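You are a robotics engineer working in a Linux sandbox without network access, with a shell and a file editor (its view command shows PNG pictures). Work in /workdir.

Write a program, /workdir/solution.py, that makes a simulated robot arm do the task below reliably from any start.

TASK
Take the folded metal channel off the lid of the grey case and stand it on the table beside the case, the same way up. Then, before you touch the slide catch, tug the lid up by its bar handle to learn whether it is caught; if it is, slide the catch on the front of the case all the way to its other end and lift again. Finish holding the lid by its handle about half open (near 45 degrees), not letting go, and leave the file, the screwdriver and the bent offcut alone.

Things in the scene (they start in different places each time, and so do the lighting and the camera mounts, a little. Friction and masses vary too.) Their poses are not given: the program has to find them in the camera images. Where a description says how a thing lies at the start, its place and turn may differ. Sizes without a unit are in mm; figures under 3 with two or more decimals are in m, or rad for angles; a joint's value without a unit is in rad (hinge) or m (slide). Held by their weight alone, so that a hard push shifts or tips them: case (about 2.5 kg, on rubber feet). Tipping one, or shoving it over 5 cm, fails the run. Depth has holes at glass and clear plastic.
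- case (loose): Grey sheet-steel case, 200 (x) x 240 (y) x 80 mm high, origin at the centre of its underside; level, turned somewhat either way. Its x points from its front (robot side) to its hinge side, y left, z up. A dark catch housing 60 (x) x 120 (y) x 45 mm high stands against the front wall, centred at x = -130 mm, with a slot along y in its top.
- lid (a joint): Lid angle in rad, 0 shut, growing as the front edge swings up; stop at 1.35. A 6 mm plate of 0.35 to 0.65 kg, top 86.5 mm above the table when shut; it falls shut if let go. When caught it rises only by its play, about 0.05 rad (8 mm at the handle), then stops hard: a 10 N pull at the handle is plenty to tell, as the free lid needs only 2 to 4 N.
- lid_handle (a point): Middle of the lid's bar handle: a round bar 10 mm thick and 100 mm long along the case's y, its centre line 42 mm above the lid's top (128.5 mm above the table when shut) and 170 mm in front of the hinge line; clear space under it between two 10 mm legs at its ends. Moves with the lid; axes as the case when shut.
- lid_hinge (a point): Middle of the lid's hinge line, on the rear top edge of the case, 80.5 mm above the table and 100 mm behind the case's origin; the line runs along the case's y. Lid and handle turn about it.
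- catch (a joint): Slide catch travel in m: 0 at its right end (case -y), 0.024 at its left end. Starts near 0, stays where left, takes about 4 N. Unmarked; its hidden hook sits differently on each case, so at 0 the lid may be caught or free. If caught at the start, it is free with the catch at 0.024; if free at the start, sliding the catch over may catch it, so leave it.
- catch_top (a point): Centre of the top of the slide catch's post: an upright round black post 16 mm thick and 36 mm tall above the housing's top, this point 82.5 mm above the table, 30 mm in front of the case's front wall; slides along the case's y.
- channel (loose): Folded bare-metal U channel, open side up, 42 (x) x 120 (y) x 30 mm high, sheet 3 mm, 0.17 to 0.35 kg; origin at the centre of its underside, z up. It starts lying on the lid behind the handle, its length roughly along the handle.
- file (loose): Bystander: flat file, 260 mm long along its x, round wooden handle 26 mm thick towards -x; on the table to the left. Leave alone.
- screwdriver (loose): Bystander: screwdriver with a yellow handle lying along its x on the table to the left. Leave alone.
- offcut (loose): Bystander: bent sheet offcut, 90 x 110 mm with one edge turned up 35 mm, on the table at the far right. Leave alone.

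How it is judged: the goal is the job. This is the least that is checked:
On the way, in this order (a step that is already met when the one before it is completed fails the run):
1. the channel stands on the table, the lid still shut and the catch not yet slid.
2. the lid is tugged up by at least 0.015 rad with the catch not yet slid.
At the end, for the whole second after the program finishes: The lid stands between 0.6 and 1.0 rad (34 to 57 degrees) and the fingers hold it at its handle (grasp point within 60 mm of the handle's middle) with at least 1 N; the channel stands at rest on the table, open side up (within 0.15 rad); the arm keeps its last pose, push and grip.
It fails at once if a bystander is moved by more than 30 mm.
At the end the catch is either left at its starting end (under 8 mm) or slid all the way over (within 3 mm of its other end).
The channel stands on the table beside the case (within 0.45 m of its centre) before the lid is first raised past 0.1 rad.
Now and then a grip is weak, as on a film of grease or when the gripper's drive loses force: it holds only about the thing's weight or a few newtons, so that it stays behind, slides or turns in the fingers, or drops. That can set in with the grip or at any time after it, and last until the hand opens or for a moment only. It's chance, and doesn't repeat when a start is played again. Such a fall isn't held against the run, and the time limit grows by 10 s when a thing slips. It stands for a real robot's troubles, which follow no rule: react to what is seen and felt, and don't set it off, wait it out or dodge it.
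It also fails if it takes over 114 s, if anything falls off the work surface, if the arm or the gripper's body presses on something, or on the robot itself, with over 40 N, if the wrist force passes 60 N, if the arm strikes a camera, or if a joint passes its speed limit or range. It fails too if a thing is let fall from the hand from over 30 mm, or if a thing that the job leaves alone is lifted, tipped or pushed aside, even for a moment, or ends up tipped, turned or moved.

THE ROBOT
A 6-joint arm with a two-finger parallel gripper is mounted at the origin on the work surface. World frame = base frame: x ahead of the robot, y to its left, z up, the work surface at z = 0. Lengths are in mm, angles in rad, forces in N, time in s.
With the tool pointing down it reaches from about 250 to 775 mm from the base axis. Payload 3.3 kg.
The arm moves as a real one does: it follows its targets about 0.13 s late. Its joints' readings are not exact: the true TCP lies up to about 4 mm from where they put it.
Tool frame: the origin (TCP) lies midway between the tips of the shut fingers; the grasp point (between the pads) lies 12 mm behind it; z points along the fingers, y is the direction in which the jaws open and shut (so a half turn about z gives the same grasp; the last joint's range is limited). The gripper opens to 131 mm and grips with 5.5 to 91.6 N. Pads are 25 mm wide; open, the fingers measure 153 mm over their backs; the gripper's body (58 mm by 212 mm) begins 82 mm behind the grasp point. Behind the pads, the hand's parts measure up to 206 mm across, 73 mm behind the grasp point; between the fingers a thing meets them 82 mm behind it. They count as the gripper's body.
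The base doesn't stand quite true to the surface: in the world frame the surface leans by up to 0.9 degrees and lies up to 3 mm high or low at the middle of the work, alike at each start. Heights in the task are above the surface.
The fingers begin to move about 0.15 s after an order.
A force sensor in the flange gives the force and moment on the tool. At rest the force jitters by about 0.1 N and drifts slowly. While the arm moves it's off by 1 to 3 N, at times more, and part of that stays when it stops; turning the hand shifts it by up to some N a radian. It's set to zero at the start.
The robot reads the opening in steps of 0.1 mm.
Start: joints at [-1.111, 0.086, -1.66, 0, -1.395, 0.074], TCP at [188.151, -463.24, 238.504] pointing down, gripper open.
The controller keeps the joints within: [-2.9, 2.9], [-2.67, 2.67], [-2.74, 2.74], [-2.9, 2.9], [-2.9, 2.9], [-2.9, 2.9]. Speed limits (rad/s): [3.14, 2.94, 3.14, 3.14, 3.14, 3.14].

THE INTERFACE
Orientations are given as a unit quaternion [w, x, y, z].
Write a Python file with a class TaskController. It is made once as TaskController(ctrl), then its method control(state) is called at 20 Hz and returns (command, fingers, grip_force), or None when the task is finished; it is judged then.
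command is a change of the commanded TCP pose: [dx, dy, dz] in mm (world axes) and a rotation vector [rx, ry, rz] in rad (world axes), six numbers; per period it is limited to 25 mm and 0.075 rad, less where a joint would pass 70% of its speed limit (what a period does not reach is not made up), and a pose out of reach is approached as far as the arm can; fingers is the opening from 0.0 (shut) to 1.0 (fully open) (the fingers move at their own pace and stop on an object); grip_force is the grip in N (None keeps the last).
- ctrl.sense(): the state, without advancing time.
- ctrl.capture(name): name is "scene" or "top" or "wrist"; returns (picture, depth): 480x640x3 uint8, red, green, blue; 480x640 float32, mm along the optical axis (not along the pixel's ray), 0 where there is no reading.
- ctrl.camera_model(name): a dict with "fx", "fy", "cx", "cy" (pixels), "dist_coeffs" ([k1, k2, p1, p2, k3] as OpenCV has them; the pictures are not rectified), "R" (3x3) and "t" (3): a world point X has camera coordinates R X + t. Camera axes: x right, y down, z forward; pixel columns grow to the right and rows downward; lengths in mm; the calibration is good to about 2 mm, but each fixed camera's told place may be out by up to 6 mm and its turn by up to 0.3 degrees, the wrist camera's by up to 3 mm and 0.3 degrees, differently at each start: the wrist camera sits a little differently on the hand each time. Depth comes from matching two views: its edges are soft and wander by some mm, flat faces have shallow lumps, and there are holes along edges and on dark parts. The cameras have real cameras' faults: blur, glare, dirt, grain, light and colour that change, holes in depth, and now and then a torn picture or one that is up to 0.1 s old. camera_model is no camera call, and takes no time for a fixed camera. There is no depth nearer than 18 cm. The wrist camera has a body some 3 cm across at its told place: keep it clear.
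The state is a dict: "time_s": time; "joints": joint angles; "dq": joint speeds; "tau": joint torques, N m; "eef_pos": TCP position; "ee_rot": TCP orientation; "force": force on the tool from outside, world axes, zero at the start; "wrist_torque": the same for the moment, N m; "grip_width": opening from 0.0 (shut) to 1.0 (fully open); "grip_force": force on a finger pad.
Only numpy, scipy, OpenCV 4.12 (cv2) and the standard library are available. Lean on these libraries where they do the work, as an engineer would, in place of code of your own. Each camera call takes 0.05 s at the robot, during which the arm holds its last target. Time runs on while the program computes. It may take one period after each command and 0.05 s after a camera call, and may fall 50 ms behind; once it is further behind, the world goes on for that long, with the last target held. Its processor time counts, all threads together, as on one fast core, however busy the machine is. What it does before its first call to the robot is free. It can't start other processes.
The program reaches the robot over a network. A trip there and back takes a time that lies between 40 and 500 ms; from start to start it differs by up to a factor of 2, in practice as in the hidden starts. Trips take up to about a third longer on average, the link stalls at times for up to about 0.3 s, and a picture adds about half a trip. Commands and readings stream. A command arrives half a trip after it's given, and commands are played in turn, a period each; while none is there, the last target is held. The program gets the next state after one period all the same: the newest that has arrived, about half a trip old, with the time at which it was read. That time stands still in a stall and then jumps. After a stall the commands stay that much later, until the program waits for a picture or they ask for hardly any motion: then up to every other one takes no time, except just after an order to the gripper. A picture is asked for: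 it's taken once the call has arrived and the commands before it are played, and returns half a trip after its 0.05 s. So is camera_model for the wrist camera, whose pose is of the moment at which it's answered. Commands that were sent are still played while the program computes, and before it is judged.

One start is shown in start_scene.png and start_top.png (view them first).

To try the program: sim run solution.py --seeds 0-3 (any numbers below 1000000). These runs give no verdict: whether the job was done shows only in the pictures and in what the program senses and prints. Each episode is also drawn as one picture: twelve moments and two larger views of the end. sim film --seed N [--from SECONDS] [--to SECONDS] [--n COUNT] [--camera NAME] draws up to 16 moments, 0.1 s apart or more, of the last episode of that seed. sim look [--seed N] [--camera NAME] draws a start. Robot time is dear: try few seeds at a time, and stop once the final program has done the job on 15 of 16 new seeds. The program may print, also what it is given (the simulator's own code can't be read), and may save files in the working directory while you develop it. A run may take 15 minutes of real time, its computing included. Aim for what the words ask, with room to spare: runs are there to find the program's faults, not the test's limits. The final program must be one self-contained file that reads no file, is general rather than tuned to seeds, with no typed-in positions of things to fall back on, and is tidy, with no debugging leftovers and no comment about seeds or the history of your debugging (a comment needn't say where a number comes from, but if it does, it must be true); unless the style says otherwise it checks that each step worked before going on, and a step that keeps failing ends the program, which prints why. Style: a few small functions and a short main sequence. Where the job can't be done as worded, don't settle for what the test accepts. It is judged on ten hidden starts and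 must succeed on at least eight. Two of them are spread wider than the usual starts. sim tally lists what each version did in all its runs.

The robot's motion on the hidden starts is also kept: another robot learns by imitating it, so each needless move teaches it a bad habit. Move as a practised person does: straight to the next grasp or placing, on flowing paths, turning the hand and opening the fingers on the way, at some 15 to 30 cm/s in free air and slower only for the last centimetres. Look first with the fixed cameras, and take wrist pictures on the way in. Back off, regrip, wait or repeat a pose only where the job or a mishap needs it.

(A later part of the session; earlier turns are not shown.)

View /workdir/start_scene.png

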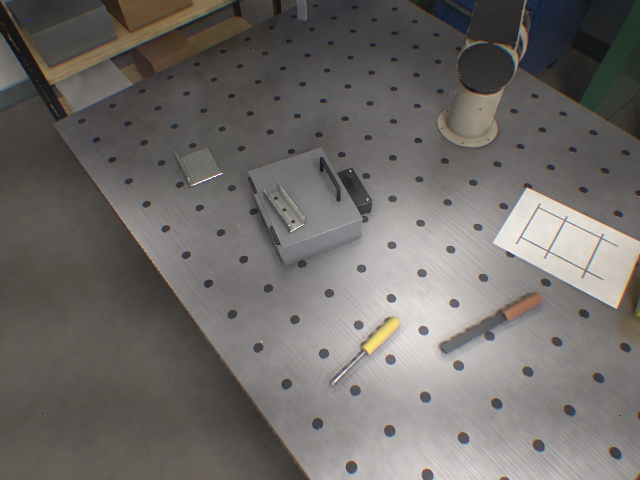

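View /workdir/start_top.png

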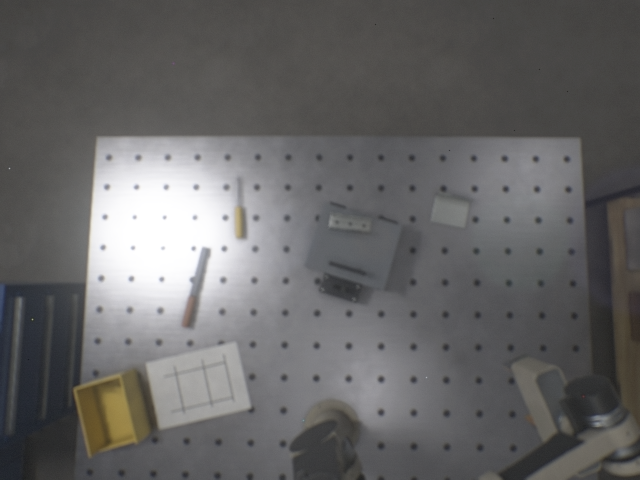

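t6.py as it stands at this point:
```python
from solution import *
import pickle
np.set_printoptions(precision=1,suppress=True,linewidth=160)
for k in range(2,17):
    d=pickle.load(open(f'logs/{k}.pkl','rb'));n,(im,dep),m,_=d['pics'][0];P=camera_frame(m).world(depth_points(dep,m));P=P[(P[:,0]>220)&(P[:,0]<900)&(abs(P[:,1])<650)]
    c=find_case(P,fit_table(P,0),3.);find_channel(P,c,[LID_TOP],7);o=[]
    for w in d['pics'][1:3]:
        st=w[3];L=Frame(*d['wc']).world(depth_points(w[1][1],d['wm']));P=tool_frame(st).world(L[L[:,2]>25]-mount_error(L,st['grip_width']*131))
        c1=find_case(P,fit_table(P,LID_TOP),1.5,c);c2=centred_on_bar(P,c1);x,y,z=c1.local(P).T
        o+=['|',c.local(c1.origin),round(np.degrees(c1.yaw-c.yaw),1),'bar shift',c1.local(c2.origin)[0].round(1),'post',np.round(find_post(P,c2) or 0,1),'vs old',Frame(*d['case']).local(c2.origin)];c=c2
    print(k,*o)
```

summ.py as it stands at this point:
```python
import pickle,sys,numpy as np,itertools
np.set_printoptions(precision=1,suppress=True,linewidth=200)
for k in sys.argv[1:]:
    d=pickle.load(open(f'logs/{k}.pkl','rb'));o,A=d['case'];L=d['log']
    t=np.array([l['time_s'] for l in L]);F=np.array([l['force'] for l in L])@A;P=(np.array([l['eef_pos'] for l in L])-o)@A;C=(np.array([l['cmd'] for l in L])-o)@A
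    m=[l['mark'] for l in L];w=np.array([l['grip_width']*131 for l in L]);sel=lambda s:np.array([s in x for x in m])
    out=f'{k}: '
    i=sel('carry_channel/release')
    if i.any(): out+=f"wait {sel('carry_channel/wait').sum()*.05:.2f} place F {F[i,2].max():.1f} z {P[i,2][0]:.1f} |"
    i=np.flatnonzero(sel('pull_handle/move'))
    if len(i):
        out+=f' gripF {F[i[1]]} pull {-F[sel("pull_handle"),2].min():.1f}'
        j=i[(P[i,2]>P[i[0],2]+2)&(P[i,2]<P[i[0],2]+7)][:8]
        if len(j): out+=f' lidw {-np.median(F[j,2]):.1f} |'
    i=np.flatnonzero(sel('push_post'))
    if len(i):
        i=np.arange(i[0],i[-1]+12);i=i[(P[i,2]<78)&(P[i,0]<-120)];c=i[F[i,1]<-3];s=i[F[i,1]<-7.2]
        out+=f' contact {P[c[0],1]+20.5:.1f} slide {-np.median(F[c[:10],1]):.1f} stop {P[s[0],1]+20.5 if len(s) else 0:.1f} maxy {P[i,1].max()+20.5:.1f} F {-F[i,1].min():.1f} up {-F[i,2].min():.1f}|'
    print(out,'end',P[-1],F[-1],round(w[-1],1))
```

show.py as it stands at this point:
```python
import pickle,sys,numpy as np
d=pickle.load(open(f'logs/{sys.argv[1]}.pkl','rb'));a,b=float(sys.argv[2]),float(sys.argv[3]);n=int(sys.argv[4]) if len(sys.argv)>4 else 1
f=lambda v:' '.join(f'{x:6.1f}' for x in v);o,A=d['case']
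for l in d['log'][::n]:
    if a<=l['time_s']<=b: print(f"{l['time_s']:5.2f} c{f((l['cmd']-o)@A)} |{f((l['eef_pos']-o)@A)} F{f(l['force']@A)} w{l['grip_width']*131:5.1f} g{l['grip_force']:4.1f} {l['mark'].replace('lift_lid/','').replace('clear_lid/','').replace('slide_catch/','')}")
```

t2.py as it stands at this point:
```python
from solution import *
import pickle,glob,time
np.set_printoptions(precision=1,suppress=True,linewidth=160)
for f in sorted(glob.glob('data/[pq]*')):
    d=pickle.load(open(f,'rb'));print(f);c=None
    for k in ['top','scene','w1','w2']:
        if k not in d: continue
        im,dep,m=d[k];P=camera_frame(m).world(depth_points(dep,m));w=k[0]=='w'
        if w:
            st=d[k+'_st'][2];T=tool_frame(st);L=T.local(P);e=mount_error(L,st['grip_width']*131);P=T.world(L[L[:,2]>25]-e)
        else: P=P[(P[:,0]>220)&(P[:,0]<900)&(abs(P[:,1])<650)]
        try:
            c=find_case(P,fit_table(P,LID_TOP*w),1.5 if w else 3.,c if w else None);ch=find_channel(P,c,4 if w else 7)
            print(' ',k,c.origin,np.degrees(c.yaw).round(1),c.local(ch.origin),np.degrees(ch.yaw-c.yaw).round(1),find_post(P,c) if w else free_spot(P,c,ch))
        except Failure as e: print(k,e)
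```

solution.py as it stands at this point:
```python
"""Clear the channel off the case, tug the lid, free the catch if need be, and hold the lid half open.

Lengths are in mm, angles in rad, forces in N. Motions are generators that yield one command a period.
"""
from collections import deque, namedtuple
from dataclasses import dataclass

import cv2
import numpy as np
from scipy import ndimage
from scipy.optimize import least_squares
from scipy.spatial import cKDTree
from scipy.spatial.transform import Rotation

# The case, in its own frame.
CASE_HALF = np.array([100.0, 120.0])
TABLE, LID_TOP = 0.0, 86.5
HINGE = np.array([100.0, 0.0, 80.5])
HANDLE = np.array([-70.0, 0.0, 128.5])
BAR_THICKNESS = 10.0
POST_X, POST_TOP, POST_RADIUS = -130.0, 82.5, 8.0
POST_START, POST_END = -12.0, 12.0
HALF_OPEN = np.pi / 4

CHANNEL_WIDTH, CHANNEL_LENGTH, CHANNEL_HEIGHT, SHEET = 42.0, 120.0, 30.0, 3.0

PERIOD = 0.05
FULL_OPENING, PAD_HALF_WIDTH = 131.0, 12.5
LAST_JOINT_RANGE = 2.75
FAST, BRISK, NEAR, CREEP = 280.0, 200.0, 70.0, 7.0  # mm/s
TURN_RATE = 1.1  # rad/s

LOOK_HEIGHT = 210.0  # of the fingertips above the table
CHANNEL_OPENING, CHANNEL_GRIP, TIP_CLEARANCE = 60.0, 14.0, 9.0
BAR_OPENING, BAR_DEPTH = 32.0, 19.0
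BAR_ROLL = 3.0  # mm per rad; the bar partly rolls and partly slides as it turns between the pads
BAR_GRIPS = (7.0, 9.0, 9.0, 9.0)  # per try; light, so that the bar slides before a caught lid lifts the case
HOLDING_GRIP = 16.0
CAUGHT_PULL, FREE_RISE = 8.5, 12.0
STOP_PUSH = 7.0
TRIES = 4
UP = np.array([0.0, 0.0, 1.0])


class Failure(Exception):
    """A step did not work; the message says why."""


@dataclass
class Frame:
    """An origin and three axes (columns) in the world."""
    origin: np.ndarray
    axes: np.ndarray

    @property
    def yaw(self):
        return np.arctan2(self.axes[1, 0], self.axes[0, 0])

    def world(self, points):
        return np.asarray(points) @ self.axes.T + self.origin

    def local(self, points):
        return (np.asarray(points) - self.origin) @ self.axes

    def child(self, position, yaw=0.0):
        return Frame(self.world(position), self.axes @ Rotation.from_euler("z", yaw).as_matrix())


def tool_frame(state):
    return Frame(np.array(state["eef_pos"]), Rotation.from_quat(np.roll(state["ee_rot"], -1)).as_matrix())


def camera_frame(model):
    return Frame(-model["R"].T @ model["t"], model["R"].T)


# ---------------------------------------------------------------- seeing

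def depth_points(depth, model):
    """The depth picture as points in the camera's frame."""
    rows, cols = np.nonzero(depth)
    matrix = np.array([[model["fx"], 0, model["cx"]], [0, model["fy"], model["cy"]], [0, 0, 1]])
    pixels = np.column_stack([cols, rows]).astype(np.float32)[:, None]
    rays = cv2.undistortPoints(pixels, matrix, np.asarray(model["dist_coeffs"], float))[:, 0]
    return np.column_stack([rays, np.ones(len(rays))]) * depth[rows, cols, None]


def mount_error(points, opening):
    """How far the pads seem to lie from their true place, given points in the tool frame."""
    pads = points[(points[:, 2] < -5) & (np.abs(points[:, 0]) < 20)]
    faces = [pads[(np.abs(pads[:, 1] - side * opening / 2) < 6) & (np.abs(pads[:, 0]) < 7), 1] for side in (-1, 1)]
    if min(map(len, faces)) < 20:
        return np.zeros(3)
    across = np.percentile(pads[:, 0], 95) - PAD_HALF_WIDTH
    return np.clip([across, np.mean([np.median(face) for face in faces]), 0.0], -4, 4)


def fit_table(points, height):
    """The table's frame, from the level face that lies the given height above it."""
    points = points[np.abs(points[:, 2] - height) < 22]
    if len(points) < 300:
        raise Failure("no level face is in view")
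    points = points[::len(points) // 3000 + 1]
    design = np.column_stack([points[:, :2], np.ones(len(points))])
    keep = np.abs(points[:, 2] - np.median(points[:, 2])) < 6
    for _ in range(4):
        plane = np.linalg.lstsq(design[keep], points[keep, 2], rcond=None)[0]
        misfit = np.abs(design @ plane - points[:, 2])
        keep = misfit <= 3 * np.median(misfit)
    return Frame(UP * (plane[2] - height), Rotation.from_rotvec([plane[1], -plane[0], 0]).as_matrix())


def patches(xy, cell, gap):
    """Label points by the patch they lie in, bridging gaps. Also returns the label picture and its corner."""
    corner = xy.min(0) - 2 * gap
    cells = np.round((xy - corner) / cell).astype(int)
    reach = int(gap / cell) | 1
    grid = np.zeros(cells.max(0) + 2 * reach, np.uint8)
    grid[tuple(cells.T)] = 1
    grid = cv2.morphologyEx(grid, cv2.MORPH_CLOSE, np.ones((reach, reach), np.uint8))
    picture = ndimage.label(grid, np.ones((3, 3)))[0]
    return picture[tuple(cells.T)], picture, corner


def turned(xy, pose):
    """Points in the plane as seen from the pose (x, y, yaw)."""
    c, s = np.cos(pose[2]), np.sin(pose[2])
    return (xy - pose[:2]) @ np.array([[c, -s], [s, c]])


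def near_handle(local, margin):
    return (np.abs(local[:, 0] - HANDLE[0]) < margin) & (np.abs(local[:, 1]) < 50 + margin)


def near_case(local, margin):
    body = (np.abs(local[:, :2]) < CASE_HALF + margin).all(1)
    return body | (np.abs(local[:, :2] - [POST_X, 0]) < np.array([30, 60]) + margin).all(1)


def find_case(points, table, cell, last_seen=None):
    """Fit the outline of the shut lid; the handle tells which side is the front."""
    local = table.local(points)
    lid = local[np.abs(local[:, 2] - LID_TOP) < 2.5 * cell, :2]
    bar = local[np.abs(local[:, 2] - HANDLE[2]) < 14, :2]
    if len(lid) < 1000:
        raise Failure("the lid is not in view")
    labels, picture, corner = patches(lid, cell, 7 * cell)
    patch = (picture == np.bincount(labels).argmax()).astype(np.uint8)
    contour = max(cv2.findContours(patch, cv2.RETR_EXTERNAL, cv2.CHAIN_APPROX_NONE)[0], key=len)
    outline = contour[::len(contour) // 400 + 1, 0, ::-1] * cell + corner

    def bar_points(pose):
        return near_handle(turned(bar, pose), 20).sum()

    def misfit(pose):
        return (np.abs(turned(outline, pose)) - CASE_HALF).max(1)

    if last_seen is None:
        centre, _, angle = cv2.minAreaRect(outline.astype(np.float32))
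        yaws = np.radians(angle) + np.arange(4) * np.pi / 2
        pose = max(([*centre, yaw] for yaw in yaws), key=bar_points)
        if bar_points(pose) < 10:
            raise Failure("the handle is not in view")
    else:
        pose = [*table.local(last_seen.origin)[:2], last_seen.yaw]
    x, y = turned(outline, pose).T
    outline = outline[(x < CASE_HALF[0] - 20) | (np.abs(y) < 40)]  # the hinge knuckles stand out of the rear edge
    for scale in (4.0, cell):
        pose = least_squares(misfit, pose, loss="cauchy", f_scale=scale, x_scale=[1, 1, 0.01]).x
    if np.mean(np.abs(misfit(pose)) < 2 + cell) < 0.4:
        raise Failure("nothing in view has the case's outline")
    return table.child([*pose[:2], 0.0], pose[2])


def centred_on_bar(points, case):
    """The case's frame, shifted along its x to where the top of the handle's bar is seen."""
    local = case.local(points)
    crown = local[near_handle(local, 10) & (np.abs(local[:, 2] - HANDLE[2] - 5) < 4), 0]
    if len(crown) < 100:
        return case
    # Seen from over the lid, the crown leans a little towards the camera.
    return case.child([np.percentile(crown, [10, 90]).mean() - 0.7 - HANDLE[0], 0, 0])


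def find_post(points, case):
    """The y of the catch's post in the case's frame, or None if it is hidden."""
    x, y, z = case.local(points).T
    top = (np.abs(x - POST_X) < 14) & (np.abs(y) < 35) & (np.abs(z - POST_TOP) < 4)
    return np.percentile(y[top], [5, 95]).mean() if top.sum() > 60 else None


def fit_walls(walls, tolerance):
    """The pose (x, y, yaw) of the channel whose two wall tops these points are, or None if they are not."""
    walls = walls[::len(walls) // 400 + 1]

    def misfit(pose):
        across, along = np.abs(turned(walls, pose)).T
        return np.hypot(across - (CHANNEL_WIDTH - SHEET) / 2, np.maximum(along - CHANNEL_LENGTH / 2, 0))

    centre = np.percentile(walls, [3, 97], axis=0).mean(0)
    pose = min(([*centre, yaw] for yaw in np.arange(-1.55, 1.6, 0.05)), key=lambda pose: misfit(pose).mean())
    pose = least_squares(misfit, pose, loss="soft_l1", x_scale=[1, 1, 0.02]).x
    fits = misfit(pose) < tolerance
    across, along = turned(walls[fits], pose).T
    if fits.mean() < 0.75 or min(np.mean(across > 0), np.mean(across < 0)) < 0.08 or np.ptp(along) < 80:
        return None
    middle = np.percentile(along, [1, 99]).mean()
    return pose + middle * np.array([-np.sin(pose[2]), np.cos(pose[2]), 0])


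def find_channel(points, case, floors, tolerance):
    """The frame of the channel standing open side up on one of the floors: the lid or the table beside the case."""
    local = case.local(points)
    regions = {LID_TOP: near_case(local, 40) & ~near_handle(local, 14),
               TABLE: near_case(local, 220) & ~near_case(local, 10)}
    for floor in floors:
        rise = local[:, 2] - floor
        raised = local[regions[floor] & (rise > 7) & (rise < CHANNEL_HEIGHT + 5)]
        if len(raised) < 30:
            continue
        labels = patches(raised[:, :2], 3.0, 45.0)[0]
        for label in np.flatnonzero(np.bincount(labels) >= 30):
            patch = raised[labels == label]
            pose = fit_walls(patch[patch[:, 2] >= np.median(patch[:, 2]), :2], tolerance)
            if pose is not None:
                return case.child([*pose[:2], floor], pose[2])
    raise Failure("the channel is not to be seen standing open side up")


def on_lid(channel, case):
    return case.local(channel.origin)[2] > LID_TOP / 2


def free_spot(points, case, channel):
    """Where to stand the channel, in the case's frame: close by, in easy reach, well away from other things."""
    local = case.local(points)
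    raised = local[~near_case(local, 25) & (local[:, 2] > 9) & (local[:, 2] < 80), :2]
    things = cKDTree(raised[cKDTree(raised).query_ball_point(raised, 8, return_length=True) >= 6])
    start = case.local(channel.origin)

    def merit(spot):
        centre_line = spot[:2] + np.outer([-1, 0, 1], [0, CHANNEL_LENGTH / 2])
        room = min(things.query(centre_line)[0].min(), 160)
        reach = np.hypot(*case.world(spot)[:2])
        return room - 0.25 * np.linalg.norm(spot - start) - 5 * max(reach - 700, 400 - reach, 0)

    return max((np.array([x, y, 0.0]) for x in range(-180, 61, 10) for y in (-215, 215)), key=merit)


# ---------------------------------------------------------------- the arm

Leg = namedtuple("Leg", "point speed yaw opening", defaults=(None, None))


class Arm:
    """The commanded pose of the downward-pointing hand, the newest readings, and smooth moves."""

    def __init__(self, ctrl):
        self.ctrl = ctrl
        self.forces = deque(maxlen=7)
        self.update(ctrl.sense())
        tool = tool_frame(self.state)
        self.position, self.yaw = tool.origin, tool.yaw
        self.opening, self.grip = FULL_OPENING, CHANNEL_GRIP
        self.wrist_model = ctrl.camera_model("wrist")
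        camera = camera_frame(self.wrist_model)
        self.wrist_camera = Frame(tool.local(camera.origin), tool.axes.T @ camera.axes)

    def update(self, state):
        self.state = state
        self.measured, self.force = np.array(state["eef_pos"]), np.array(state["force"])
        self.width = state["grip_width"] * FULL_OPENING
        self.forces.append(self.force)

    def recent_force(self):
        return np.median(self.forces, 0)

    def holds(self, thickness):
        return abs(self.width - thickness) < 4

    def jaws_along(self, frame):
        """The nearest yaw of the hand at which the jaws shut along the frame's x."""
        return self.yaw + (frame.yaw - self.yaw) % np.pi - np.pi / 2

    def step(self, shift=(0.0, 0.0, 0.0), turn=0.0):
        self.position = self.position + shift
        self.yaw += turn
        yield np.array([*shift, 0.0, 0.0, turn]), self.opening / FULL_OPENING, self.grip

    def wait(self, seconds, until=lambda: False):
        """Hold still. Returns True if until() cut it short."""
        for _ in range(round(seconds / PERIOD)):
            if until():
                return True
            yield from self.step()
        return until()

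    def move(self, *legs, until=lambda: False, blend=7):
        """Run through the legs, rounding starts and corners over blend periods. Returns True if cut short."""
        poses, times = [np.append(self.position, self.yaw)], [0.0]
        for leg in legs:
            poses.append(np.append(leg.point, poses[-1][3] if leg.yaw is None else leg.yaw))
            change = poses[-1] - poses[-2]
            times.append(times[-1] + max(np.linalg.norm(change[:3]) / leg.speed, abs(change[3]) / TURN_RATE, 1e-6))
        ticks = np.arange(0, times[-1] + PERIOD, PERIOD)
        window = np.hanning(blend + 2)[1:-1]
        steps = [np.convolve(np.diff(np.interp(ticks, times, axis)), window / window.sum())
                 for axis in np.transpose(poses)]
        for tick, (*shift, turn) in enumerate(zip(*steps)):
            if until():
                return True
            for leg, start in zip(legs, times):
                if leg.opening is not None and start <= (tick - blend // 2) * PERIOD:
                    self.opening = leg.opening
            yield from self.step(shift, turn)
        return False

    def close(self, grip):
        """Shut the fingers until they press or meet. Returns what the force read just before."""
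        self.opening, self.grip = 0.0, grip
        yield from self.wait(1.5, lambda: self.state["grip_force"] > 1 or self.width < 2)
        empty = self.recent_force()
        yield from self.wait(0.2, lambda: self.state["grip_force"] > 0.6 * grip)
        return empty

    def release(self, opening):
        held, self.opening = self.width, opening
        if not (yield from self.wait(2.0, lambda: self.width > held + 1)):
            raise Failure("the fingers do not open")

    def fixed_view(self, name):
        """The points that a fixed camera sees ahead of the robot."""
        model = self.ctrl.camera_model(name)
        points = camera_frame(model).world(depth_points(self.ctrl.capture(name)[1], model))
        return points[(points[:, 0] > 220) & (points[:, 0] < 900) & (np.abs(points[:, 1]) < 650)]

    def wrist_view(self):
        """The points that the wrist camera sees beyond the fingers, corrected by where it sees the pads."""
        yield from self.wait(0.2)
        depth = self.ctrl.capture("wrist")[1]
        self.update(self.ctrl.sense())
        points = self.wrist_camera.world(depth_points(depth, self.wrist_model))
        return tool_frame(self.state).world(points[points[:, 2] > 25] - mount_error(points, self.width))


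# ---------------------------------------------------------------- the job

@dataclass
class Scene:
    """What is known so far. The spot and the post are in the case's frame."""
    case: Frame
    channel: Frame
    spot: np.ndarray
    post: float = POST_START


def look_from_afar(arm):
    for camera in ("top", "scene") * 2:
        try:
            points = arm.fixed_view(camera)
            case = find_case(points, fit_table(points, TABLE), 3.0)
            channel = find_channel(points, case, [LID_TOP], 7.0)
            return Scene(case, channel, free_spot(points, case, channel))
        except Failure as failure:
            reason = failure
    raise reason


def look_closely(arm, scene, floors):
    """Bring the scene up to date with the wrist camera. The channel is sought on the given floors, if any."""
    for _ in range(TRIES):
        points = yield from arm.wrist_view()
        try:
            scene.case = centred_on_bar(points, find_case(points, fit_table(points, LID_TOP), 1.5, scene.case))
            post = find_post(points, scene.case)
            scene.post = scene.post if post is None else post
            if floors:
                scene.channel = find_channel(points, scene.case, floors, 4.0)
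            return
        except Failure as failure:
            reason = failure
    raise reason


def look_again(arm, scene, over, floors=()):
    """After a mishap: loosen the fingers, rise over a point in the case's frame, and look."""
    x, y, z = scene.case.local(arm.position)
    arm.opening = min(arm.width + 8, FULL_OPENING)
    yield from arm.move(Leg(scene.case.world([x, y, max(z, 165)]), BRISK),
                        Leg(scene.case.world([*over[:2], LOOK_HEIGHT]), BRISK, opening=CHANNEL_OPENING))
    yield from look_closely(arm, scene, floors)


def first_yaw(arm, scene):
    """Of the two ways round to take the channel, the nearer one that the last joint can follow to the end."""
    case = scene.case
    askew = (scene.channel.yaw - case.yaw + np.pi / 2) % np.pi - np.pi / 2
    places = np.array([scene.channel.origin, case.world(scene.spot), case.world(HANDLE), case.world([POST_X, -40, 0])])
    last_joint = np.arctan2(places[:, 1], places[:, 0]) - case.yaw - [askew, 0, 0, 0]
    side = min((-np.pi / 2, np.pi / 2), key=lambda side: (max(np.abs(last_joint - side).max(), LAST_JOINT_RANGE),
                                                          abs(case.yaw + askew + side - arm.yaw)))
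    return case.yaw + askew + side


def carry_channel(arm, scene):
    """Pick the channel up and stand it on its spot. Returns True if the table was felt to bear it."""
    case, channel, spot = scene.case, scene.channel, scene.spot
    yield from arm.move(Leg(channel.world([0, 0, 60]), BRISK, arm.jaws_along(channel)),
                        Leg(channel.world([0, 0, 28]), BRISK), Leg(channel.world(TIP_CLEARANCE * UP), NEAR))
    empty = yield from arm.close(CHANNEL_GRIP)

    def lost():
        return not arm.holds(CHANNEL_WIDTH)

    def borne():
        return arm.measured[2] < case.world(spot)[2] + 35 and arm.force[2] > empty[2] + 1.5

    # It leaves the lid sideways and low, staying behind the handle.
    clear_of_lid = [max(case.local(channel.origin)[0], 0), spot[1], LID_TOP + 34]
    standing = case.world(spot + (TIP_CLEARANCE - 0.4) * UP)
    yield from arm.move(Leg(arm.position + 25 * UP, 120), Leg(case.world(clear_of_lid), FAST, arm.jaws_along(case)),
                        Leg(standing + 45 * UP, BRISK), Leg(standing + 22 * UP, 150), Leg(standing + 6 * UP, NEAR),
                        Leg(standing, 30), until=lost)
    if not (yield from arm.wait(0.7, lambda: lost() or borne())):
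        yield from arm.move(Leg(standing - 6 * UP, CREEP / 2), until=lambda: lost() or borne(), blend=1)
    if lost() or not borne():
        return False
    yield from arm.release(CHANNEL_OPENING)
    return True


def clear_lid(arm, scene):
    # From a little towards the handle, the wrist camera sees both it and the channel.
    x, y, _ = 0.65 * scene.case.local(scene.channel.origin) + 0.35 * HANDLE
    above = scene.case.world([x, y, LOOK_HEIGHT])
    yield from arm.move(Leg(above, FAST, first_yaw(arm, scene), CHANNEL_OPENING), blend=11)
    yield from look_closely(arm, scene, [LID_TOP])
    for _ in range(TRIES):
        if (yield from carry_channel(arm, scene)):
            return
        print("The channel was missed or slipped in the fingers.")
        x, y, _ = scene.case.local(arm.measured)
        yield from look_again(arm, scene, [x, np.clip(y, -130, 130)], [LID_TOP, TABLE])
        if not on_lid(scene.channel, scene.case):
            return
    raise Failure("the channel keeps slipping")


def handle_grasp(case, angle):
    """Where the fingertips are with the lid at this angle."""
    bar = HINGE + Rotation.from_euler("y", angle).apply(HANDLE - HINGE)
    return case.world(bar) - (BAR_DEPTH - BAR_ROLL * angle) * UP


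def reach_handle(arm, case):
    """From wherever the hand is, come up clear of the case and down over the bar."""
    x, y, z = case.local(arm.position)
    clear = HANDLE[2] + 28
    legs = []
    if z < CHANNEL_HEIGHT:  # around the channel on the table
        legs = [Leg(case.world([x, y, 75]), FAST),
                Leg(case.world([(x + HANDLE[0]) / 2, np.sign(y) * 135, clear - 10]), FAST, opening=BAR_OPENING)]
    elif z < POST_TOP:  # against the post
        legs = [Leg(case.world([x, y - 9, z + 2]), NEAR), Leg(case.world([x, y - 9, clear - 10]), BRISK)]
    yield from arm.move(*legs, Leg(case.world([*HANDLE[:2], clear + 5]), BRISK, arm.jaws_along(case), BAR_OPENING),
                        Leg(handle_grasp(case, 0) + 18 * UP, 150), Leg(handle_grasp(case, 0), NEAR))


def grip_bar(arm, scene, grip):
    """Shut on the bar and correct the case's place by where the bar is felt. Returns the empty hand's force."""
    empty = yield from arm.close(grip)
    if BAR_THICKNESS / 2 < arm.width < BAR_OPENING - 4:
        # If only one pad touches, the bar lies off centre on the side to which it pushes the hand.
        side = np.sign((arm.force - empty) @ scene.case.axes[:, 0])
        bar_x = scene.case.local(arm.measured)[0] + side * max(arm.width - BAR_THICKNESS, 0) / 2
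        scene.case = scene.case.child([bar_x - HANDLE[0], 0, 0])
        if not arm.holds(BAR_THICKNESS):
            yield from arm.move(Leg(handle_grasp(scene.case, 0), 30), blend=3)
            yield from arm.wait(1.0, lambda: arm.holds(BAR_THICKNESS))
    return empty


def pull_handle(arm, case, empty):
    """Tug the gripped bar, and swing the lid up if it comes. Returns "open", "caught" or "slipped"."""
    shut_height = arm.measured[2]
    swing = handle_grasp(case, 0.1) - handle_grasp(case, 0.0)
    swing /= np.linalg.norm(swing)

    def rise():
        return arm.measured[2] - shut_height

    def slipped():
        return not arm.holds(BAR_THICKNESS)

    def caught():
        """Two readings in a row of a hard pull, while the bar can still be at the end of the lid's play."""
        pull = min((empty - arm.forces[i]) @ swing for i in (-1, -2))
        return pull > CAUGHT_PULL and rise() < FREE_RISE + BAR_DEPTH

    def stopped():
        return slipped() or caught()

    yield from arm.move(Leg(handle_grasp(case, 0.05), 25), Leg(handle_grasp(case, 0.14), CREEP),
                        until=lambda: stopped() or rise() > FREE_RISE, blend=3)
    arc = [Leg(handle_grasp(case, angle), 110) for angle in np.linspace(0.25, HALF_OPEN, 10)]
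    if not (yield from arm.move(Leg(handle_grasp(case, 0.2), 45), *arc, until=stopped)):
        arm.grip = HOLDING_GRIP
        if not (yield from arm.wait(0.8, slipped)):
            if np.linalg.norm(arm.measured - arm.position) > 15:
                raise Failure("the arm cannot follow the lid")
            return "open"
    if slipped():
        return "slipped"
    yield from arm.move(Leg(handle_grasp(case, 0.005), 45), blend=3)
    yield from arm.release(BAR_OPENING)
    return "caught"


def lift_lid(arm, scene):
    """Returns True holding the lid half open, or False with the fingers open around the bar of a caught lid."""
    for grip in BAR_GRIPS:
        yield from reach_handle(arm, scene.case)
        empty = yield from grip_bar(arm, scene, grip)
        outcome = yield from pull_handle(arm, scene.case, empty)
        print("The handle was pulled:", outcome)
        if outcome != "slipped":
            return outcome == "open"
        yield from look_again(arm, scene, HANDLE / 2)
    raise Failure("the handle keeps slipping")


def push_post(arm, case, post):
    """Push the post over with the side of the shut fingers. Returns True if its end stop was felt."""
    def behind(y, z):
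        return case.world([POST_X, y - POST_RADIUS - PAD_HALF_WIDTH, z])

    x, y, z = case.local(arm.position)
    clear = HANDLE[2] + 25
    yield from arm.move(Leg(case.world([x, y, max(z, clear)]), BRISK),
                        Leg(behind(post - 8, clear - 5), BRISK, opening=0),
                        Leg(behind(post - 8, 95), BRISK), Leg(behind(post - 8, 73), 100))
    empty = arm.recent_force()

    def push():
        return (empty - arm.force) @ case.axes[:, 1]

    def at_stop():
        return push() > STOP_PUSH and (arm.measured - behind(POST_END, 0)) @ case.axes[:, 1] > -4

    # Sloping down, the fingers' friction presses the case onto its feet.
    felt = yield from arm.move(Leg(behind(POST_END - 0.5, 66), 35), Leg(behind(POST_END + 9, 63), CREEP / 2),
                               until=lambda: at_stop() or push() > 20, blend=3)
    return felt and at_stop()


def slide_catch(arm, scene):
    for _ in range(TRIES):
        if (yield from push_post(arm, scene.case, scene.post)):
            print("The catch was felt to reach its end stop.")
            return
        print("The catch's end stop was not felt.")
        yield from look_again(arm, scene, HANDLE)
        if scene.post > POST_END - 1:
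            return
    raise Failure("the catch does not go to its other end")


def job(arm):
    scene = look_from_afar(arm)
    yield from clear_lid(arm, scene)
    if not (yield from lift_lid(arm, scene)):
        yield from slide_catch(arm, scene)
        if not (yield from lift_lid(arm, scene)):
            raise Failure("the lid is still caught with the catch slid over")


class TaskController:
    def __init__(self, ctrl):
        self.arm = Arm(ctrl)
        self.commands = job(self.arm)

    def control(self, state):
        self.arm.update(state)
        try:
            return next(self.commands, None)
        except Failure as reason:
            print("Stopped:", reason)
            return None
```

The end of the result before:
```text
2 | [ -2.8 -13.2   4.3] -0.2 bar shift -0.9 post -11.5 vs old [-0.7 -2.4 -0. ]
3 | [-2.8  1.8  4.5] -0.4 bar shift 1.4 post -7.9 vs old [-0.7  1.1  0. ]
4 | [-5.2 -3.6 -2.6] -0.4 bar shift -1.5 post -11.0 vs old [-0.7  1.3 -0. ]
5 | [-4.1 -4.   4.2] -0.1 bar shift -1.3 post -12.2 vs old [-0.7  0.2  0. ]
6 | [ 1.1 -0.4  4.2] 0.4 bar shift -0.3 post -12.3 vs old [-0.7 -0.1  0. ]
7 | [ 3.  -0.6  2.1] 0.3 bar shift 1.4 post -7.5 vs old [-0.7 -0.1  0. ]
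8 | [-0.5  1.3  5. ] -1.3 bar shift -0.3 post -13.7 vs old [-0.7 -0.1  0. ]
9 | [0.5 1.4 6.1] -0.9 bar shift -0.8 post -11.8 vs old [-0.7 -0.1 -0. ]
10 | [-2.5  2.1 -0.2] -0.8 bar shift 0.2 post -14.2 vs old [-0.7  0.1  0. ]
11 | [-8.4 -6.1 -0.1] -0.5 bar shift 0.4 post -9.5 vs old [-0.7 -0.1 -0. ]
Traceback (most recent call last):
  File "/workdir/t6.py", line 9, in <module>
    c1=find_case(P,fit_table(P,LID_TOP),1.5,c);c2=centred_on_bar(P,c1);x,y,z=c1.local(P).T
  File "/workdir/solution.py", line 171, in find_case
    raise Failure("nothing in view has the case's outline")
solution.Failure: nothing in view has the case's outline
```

```bash
cd /workdir; python3 - <<'E'
s=open('solution.py').read()
def rep(a,b):
    global s
    assert s.count(a)==1,a
    s=s.replace(a,b)
rep('2 + cell) < 0.4:','2 + cell) < 0.3:')
rep('''def look_again(arm, scene, over, floors=()):
    """After a mishap: loosen the fingers, rise over a point in the case's frame, and look."""''','''def look_again(arm, scene, viewpoint, floors=()):
    """After a mishap: loosen the fingers, rise to a point in the case's frame, and look."""''')
rep('[*over[:2], LOOK_HEIGHT]','viewpoint')
rep('''        yield from look_again(arm, scene, [x, np.clip(y, -130, 130)], [LID_TOP, TABLE])''','''        viewpoint = [np.clip(x, -40, 40), np.clip(y, -110, 110), LOOK_HEIGHT + 45]
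        yield from look_again(arm, scene, viewpoint, [LID_TOP, TABLE])''')
rep('look_again(arm, scene, HANDLE / 2)','look_again(arm, scene, OVER_HANDLE)')
rep('look_again(arm, scene, HANDLE)','look_again(arm, scene, OVER_HANDLE)')
rep('''above the table
CHANNEL_OP''','''above the table
OVER_HANDLE = np.array([-50.0, 0.0, LOOK_HEIGHT])
CHANNEL_OP''')
open('solution.py','w').write(s)
E
python3 t6.py | tail -5;  (cat solution.py hook.py; echo "MODE=lambda o: 'c-' if o[0]<600 else '--'"; cat inject.py) > dev.py; sim run dev.py --seeds 100; sim run dev.py --seeds 3; python3 summ.py 17 18
```

```text
12 | [ -2.6 -13.    4.3] -0.2 bar shift -0.9 post -12.1 vs old [-0. -0. -0.] | [ 1.  -1.6  0.2] 0.1 bar shift 0.0 post 0 vs old [ 1.  -1.6  0.2]
13 | [-5.1 -3.6 -2.6] -0.4 bar shift -1.5 post -11.0 vs old [ 0.5  2.5 -0.3] | [12.7 -2.6  0.2] 0.1 bar shift 0.0 post 0 vs old [13.1 -0.2 -0.1]
14 | [-4.1 -4.   4.2] -0.1 bar shift -1.3 post -12.2 vs old [-0.5 -0.  -1.4] | [0.1 0.1 1.4] 0.3 bar shift 0.0 post 0 vs old [-0.4  0.   0. ]
15 | [-2.9  3.8 -4.8] -0.3 bar shift 1.5 post 0 vs old [0.5 0.4 0.8] | [ 0.3 -0.4 -0.8] -0.9 bar shift -0.8 post -12.0 vs old [-0.  0.  0.]
16 | [8.4 7.3 1.3] -1.3 bar shift 0.0 post 0 vs old [ 6.3 -0.1 -0. ]
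seed 100: ran (11.75 s, 0.6 s of it while the program computed)
  peaks (forces smoothed over 0.04 s; joint_speed as a share of its limit): {'wrist_N': 3.06, 'joint_speed': 0.29}
  printed:
    t 3.8 case [619.82 -25.89  -0.51] -0.625 ch [  6.84 -39.97  86.5 ] 1.46 post -9.6 spot [  30. -215.    0.]
    The channel was missed or slipped in the fingers.
    Stopped: the channel is not to be seen standing open side up
    log 17
seed 100 drawn, picture: /workdir/pics/film_32_100.png
1 run
seed 3: stopped at 6.93 s: the force at the wrist passed 60 N (6.93 s, 0.17 s of it while the program computed)
  peaks (forces smoothed over 0.04 s; joint_speed as a share of its limit): {'wrist_N': 67.13, 'joint_speed': 0.23}
  printed:
    t 3.2 case [ 548.17 -156.1     1.35] -0.015 ch [39.49 10.19 86.5 ] 0.18 post -8.3 spot [ 20. 215.   0.]
    drop channel 6.1083 30.35531391537938 214.98648122710804 89.79788307051719
    The channel was missed or slipped in the fingers.
seed 3 drawn, picture: /workdir/pics/film_33_3.png
1 run
17:  end [  8.7 -50.  255.4] [-0.1 -0.2  0.1] 60.0
Traceback (most recent call last):
  File "/workdir/summ.py", line 4, in <module>
    d=pickle.load(open(f'logs/{k}.pkl','rb'));o,A=d['case'];L=d['log']
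                  ~~~~^^^^^^^^^^^^^^^^^^^^^^
FileNotFoundError: [Errno 2] No such file or directory: 'logs/18.pkl'
```

```bash
cd /workdir; python3 show.py 17 4.8 7.6 2; python3 - <<'E'
from solution import *
import pickle
d=pickle.load(open('logs/17.pkl','rb'));r=[]
for w in d['pics'][1:3]:
    st=w[3];L=Frame(*d['wc']).world(depth_points(w[1][1],d['wm']));P=Frame(*d['case']).local(tool_frame(st).world(L[L[:,2]>25]));h=np.zeros((480,640,3),'u1');P=P[np.argsort(P[:,2])]
    u=(320-P[:,1]*1.3).astype(int);v=(240-P[:,0]*1.3).astype(int);k=(u>=0)&(u<640)&(v>=0)&(v<480);h[v[k],u[k]]=cv2.applyColorMap(np.clip(P[k,2]*1.8+10,0,255).astype('u1')[:,None],cv2.COLORMAP_TURBO)[:,0]
    cv2.rectangle(h,(320-156,110),(320+156,370),(255,255,255));r.append(np.hstack([w[1][0][...,::-1],h]))
cv2.imwrite('w.png',np.vstack(r))
E
```

View /workdir/w.png

```text
 4.88 c   6.8  -40.0   95.6 |   6.1  -39.6  124.4 F   1.0    1.8    0.5 w 60.0 g 0.0 carry_channel/move
 5.00 c   6.8  -40.0   95.5 |   6.1  -40.1  109.9 F  -0.0    1.6   -0.2 w 60.0 g 0.0 carry_channel/close/wait
 5.10 c   6.8  -40.0   95.5 |   6.5  -40.0  102.9 F   0.5    1.2   -0.8 w 60.0 g 0.0 carry_channel/close/wait
 5.20 c   6.8  -40.0   95.5 |   6.9  -39.9   98.8 F   0.8    1.6    0.0 w 60.0 g 0.0 carry_channel/close/wait
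 5.30 c   6.8  -40.0   95.5 |   7.0  -39.9   96.9 F   0.5    1.0    0.1 w 60.0 g 0.0 carry_channel/close/wait
 5.40 c   6.8  -40.0   95.5 |   7.2  -39.9   96.6 F   0.5    1.3    0.2 w 60.0 g 0.0 carry_channel/close/wait
 5.50 c   6.8  -40.0   95.5 |   7.2  -39.9   96.5 F   0.5    1.3    0.4 w 45.6 g 0.0 carry_channel/close/wait
 5.59 c   6.8  -40.0   96.7 |   7.2  -39.9   96.5 F   0.4    1.5    1.1 w 42.0 g14.0 carry_channel/move
 5.68 c   6.8  -40.0  102.7 |   7.2  -39.9   96.5 F   0.6    1.6    1.2 w 42.0 g14.0 carry_channel/move
 5.77 c   6.7  -41.3  112.5 |   7.2  -39.9   96.4 F   0.2    1.7    1.7 w 41.8 g14.0 carry_channel/move
 5.89 c   6.6  -47.4  118.9 |   7.2  -39.9   96.2 F   0.5    1.9    2.2 w 41.8 g14.0 carry_channel/move
 5.97 c   6.6  -58.9  120.5 |   7.2  -39.9   96.2 F   0.8    2.0    1.7 w 41.8 g14.0 carry_channel/move
 6.09 c   6.7  -72.1  120.5 |   5.6  -41.0   96.6 F   0.7    1.7   -2.4 w 41.8 g14.0 carry_channel/move
 6.20 c   6.7  -85.2  120.5 |   4.2  -43.2  104.2 F   0.3    2.4   -1.7 w 41.8 g14.0 carry_channel/move
 6.30 c   6.7  -98.4  120.5 |   6.5  -46.8  114.6 F  -1.3    2.6    3.2 w 38.4 g 5.1 carry_channel/move
 6.39 c   6.7  -98.4  122.5 |   9.5  -53.7  121.2 F   0.9    2.7    1.5 w  6.7 g 0.0 look_again/move
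 6.49 c   6.7  -98.4  132.5 |   8.9  -66.5  122.3 F   0.4    1.1    0.6 w  0.8 g 0.0 look_again/move
 6.58 c   6.7  -97.8  150.3 |   7.4  -79.5  121.9 F   1.8   -0.8    0.6 w  0.5 g 0.0 look_again/move
 6.70 c   6.8  -94.1  169.4 |   7.0  -93.5  122.0 F   0.4   -0.3   -0.0 w  0.5 g 0.0 look_again/move
 6.80 c   7.1  -86.2  187.4 |   7.6  -97.6  123.9 F  -0.0   -0.3   -0.1 w  5.5 g 0.0 look_again/move
 6.89 c   7.5  -76.8  205.0 |   6.2  -98.9  128.5 F  -1.5   -0.4   -1.3 w 20.3 g 0.0 look_again/move
 6.99 c   7.9  -67.4  222.7 |   5.4  -99.4  142.9 F   0.4    0.3    0.3 w 23.7 g 0.0 look_again/move
 7.08 c   8.2  -58.3  239.5 |   7.3  -97.7  160.8 F   1.6   -1.2   -1.6 w 24.0 g 0.0 look_again/move
 7.18 c   8.4  -52.1  251.0 |   8.4  -92.2  179.8 F   0.1   -1.1    0.8 w 26.7 g 0.0 look_again/move
 7.29 c   8.5  -50.0  254.8 |   8.9  -83.0  199.4 F   0.8   -1.3    0.3 w 47.6 g 0.0 look_again/move
 7.39 c   8.5  -49.9  255.0 |   9.4  -73.6  218.8 F  -0.8   -0.2   -1.2 w 58.4 g 0.0 look_again/look_closely/look_closely/wrist_view/wait
 7.50 c   8.5  -49.9  255.0 |  10.1  -63.6  238.7 F   0.1    0.7    0.7 w 59.9 g 0.0 look_again/look_closely/look_closely/wrist_view/wait
 7.59 c   8.5  -49.9  255.0 |  10.7  -57.0  250.8 F   0.4    0.2    1.4 w 60.0 g 0.0 look_again/look_closely/look_closely/wrist_view/wait
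```

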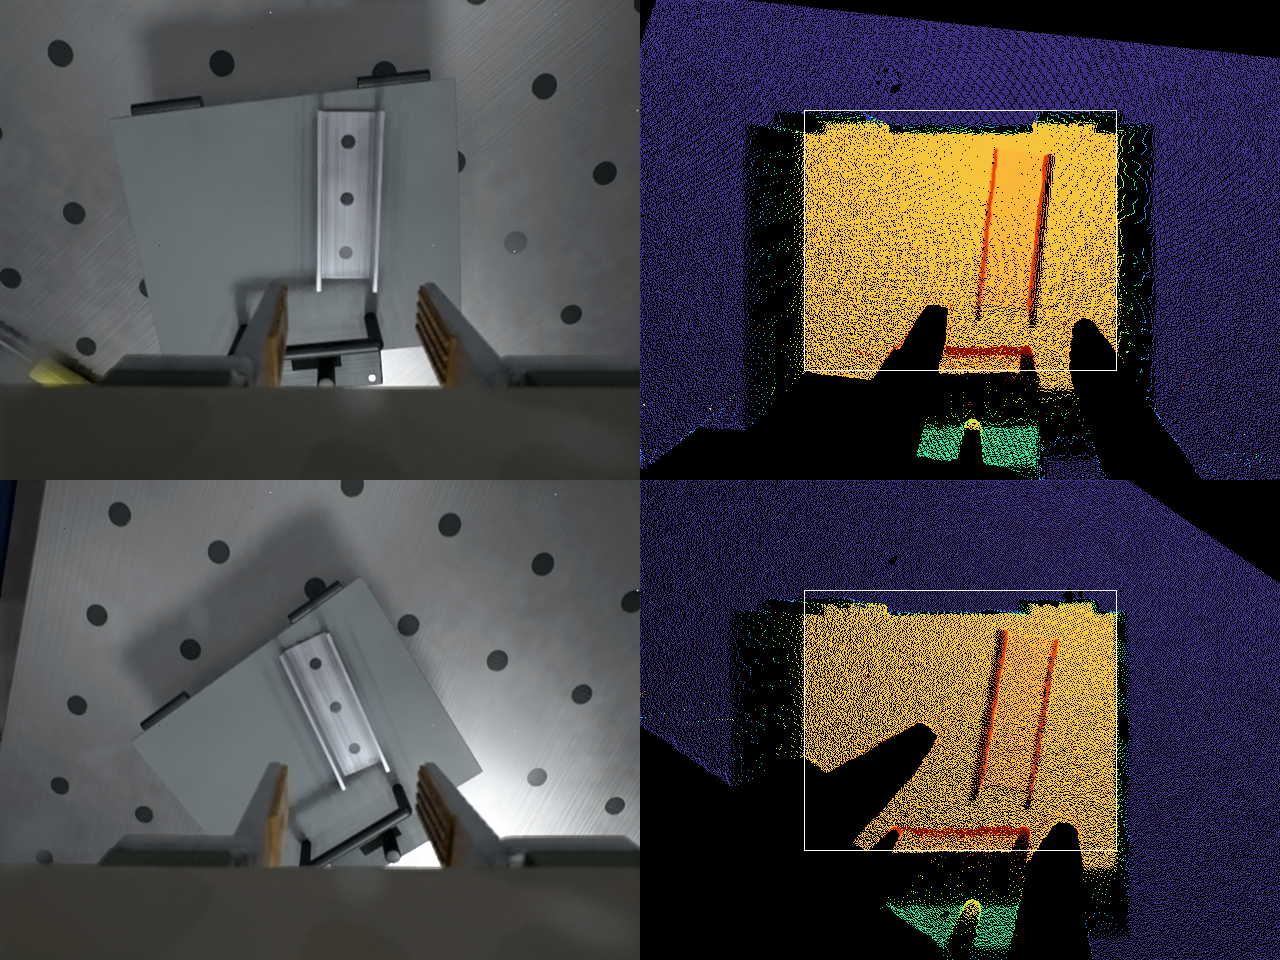

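```bash
cd /workdir; python3 - <<'E'
s=open('solution.py').read()
def rep(a,b):
    global s
    assert s.count(a)==1,a
    s=s.replace(a,b)
rep('''    x, y = turned(outline, pose).T
    outline = outline[(x < CASE_HALF[0] - 20) | (np.abs(y) < 40)]  # the hinge knuckles stand out of the rear edge
''','''    # True edges drop away, unlike those of the hand's or the handle's shadow. Hinge knuckles stand out at the rear.
    x, y = turned(outline, pose).T
    drops_away = cKDTree(below_lid).query(outline)[0] < 3 * cell
    outline = outline[drops_away & ((x < CASE_HALF[0] - 25) | (np.abs(y) < 40))]
    if len(outline) < 50:
        raise Failure("too little of the lid's edge is in view")
''')
rep('''    bar = local[np.abs(local[:, 2] - HANDLE[2]) < 14, :2]
''','''    below_lid = local[(local[:, 2] > 55) & (local[:, 2] < LID_TOP - 3 * cell), :2]
    bar = local[np.abs(local[:, 2] - HANDLE[2]) < 14, :2]
''')
rep('2 + cell) < 0.3:','2 + cell) < 0.6:')
rep('near_handle(local, 10) &','near_handle(local, 15) &')
a=s.index('    # It leaves the lid sideways');b=s.index('    if not (yield from arm.wait(0.7')
s=s[:a]+'''    # It leaves the lid sideways, low and behind the handle. It goes straight down, so that if it drops
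    # the fingers follow it between its walls.
    height, yaw = LID_TOP + 34, arm.jaws_along(case)
    past_handle = [max(case.local(channel.origin)[0], 0), np.sign(spot[1]) * 135, height]
    standing = case.world(spot + (TIP_CLEARANCE - 0.4) * UP)
    yield from arm.move(Leg(arm.position + 25 * UP, 120),
                        Leg(case.world(past_handle), FAST, 0.4 * arm.yaw + 0.6 * yaw),
                        Leg(case.world(spot + height * UP), FAST, yaw),
                        Leg(standing + 25 * UP, 170), Leg(standing + 6 * UP, NEAR), Leg(standing, 30), until=lost)
'''+s[b:]
open('solution.py','w').write(s)
E
cat > t6.py <<'E'
import solution as S
from solution import *
import pickle,glob
np.set_printoptions(precision=1,suppress=True,linewidth=160)
ls=S.least_squares;info=[]
def spy(f,p,**k):
    r=ls(f,p,**k);info[:]=[len(r.fun),round(np.mean(abs(r.fun)<(3.5 if k.get('f_scale',0)==1.5 else 5)),2).item()];return r
S.least_squares=spy
for k in range(2,len(glob.glob('logs/*'))):
    d=pickle.load(open(f'logs/{k}.pkl','rb'));n,(im,dep),m,_=d['pics'][0];P=camera_frame(m).world(depth_points(dep,m));P=P[(P[:,0]>220)&(P[:,0]<900)&(abs(P[:,1])<650)]
    c=find_case(P,fit_table(P,0),3.);o=list(info);find_channel(P,c,[LID_TOP],7)
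    for w in d['pics'][1:3]:
        st=w[3];L=Frame(*d['wc']).world(depth_points(w[1][1],d['wm']));P=tool_frame(st).world(L[L[:,2]>25]-mount_error(L,st['grip_width']*131))
        c1=find_case(P,fit_table(P,LID_TOP),1.5,c);c2=centred_on_bar(P,c1)
        o+=['|',list(info),c.local(c1.origin)[:2],round(np.degrees(c1.yaw-c.yaw),1),'bar',c1.local(c2.origin)[0].round(1),'post',np.round(find_post(P,c2) or 0,1)];c=c2
        try:o+=['ch',c.local(find_channel(P,c,[LID_TOP,TABLE],4).origin)]
        except Failure:o+=['no ch']
    print(k,*o)
for f in sorted(glob.glob('data/[pq]*')):
    d=pickle.load(open(f,'rb'));o=[]
    for n in ('top','scene'):
        im,dep,m=d[n];P=camera_frame(m).world(depth_points(dep,m));P=P[(P[:,0]>220)&(P[:,0]<900)&(abs(P[:,1])<650)]
        c=find_case(P,fit_table(P,0),3.);o+=[n,list(info),c.origin,round(np.degrees(c.yaw),1),c.local(find_channel(P,c,[LID_TOP],7).origin)]
    print(f,*o)
E
python3 t6.py
```

```text
2 200 0.82 | [163, 0.99] [ -2.7 -13.1] -0.2 bar -1.0 post -11.5 ch [17.4 18.2 86.5]
3 215 0.83 | [142, 0.99] [-3.2  2.2] -0.2 bar 1.8 post -8.0 ch [39.1 11.4 86.5]
4 215 0.7 | [200, 1.0] [-5.1 -3.4] -0.4 bar -1.6 post -11.0 ch [ 7.1 12.1 86.5]
5 215 0.87 | [150, 0.99] [-4.3 -3.9] -0.0 bar -1.1 post -12.2 ch [ -8.6 -40.1  86.5]
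6 208 0.75 | [156, 1.0] [ 1.  -0.4] 0.3 bar -0.3 post -12.4 ch [32.2 27.  86.5]
7 218 0.79 | [135, 1.0] [ 2.6 -0.3] 0.4 bar 1.8 post -7.6 ch [40.7 38.9 86.5]
8 205 0.8 | [171, 1.0] [-0.9  1.2] -1.4 bar -0.3 post -13.7 ch [20.8 43.  86.5]
9 193 0.81 | [166, 1.0] [0.4 1.5] -0.8 bar -0.7 post -11.7 ch [-8.1 31.8 86.5]
10 215 0.84 | [126, 1.0] [-3.1  1.5] -0.8 bar 0.7 post -13.6 ch [60.7 39.6 86.5]
11 213 0.77 | [156, 0.99] [-9.4 -6. ] -0.1 bar 1.5 post -9.0 ch [31.1 27.4 86.5]
12 200 0.82 | [161, 1.0] [ -2.6 -12.8] -0.2 bar -0.9 post -12.3 ch [17.3 18.2 86.5] | [71, 0.99] [ 0.8 -1.7] 0.1 bar 0.0 post 0 no ch
13 215 0.7 | [200, 1.0] [-5.1 -3.4] -0.4 bar -1.6 post -11.0 ch [ 7.  12.  86.5] | [78, 1.0] [ 0.5 -2.8] 0.2 bar -1.1 post 0 ch [  -9.6 -221.5    0. ]
14 215 0.87 | [150, 0.99] [-4.3 -3.9] -0.0 bar -1.1 post -12.2 ch [ -8.6 -40.1  86.5] | [84, 0.99] [-0.1 -0.1] 0.3 bar 0.0 post 0 ch [-11.6 -58.2  86.5]
15 216 0.81 | [133, 0.99] [-3.3  3.9] -0.1 bar 1.9 post 0 ch [ -3.1 -21.8  86.5] | [186, 0.98] [ 0.1 -0.5] -0.9 bar -0.6 post -11.8 no ch
16 182 0.82 | [100, 1.0] [-3.4  7. ] 0.2 bar 0.0 post 0 ch [ 26.5 -40.2  86.5]
17 182 0.82 | [122, 0.99] [-4.4  7. ] -0.4 bar 2.1 post -10.1 ch [ 24.4 -40.2  86.5] | [105, 0.99] [-3.2  0.2] 0.3 bar 2.4 post -9.4 ch [ 23.2 -46.6  86.5]
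data/p0.pkl top [216, 0.74] [600.   -9.5   2.3] 4.3 [ 7.6 13.1 86.5] scene [185, 0.92] [590.2  -4.5  -7.8] 4.7 [ 5.4 11.  86.5]
data/p1.pkl top [213, 0.8] [615.8  57.9  -4.5] 11.8 [ -9.3 -40.3  86.5] scene [167, 0.99] [602.1  57.9  -0.9] 12.7 [-10.9 -42.1  86.5]
data/p2.pkl top [202, 0.71] [551.2  25.2  -4.3] 28.6 [13.7 16.7 86.5] scene [172, 0.92] [554.4  15.   -7.6] 29.0 [12.7 17.5 86.5]
data/q3.pkl top [208, 0.86] [ 550.4 -157.7   -3.3] -0.7 [37.6  9.7 86.5] scene [173, 0.92] [ 549.5 -148.8   -0.9] -1.0 [38.4  4.5 86.5]
data/q4.pkl top [212, 0.68] [610.5 -18.8  -6.5] -23.4 [30.  29.1 86.5] scene [193, 0.87] [614.3 -18.4  -2.4] -21.5 [27.6 22.1 86.5]
data/q5.pkl top [216, 0.81] [634.2  46.1  -6.4] -11.7 [38.3 37.2 86.5] scene [204, 0.93] [633.   48.1  -0.9] -12.1 [39.5 37.  86.5]
```

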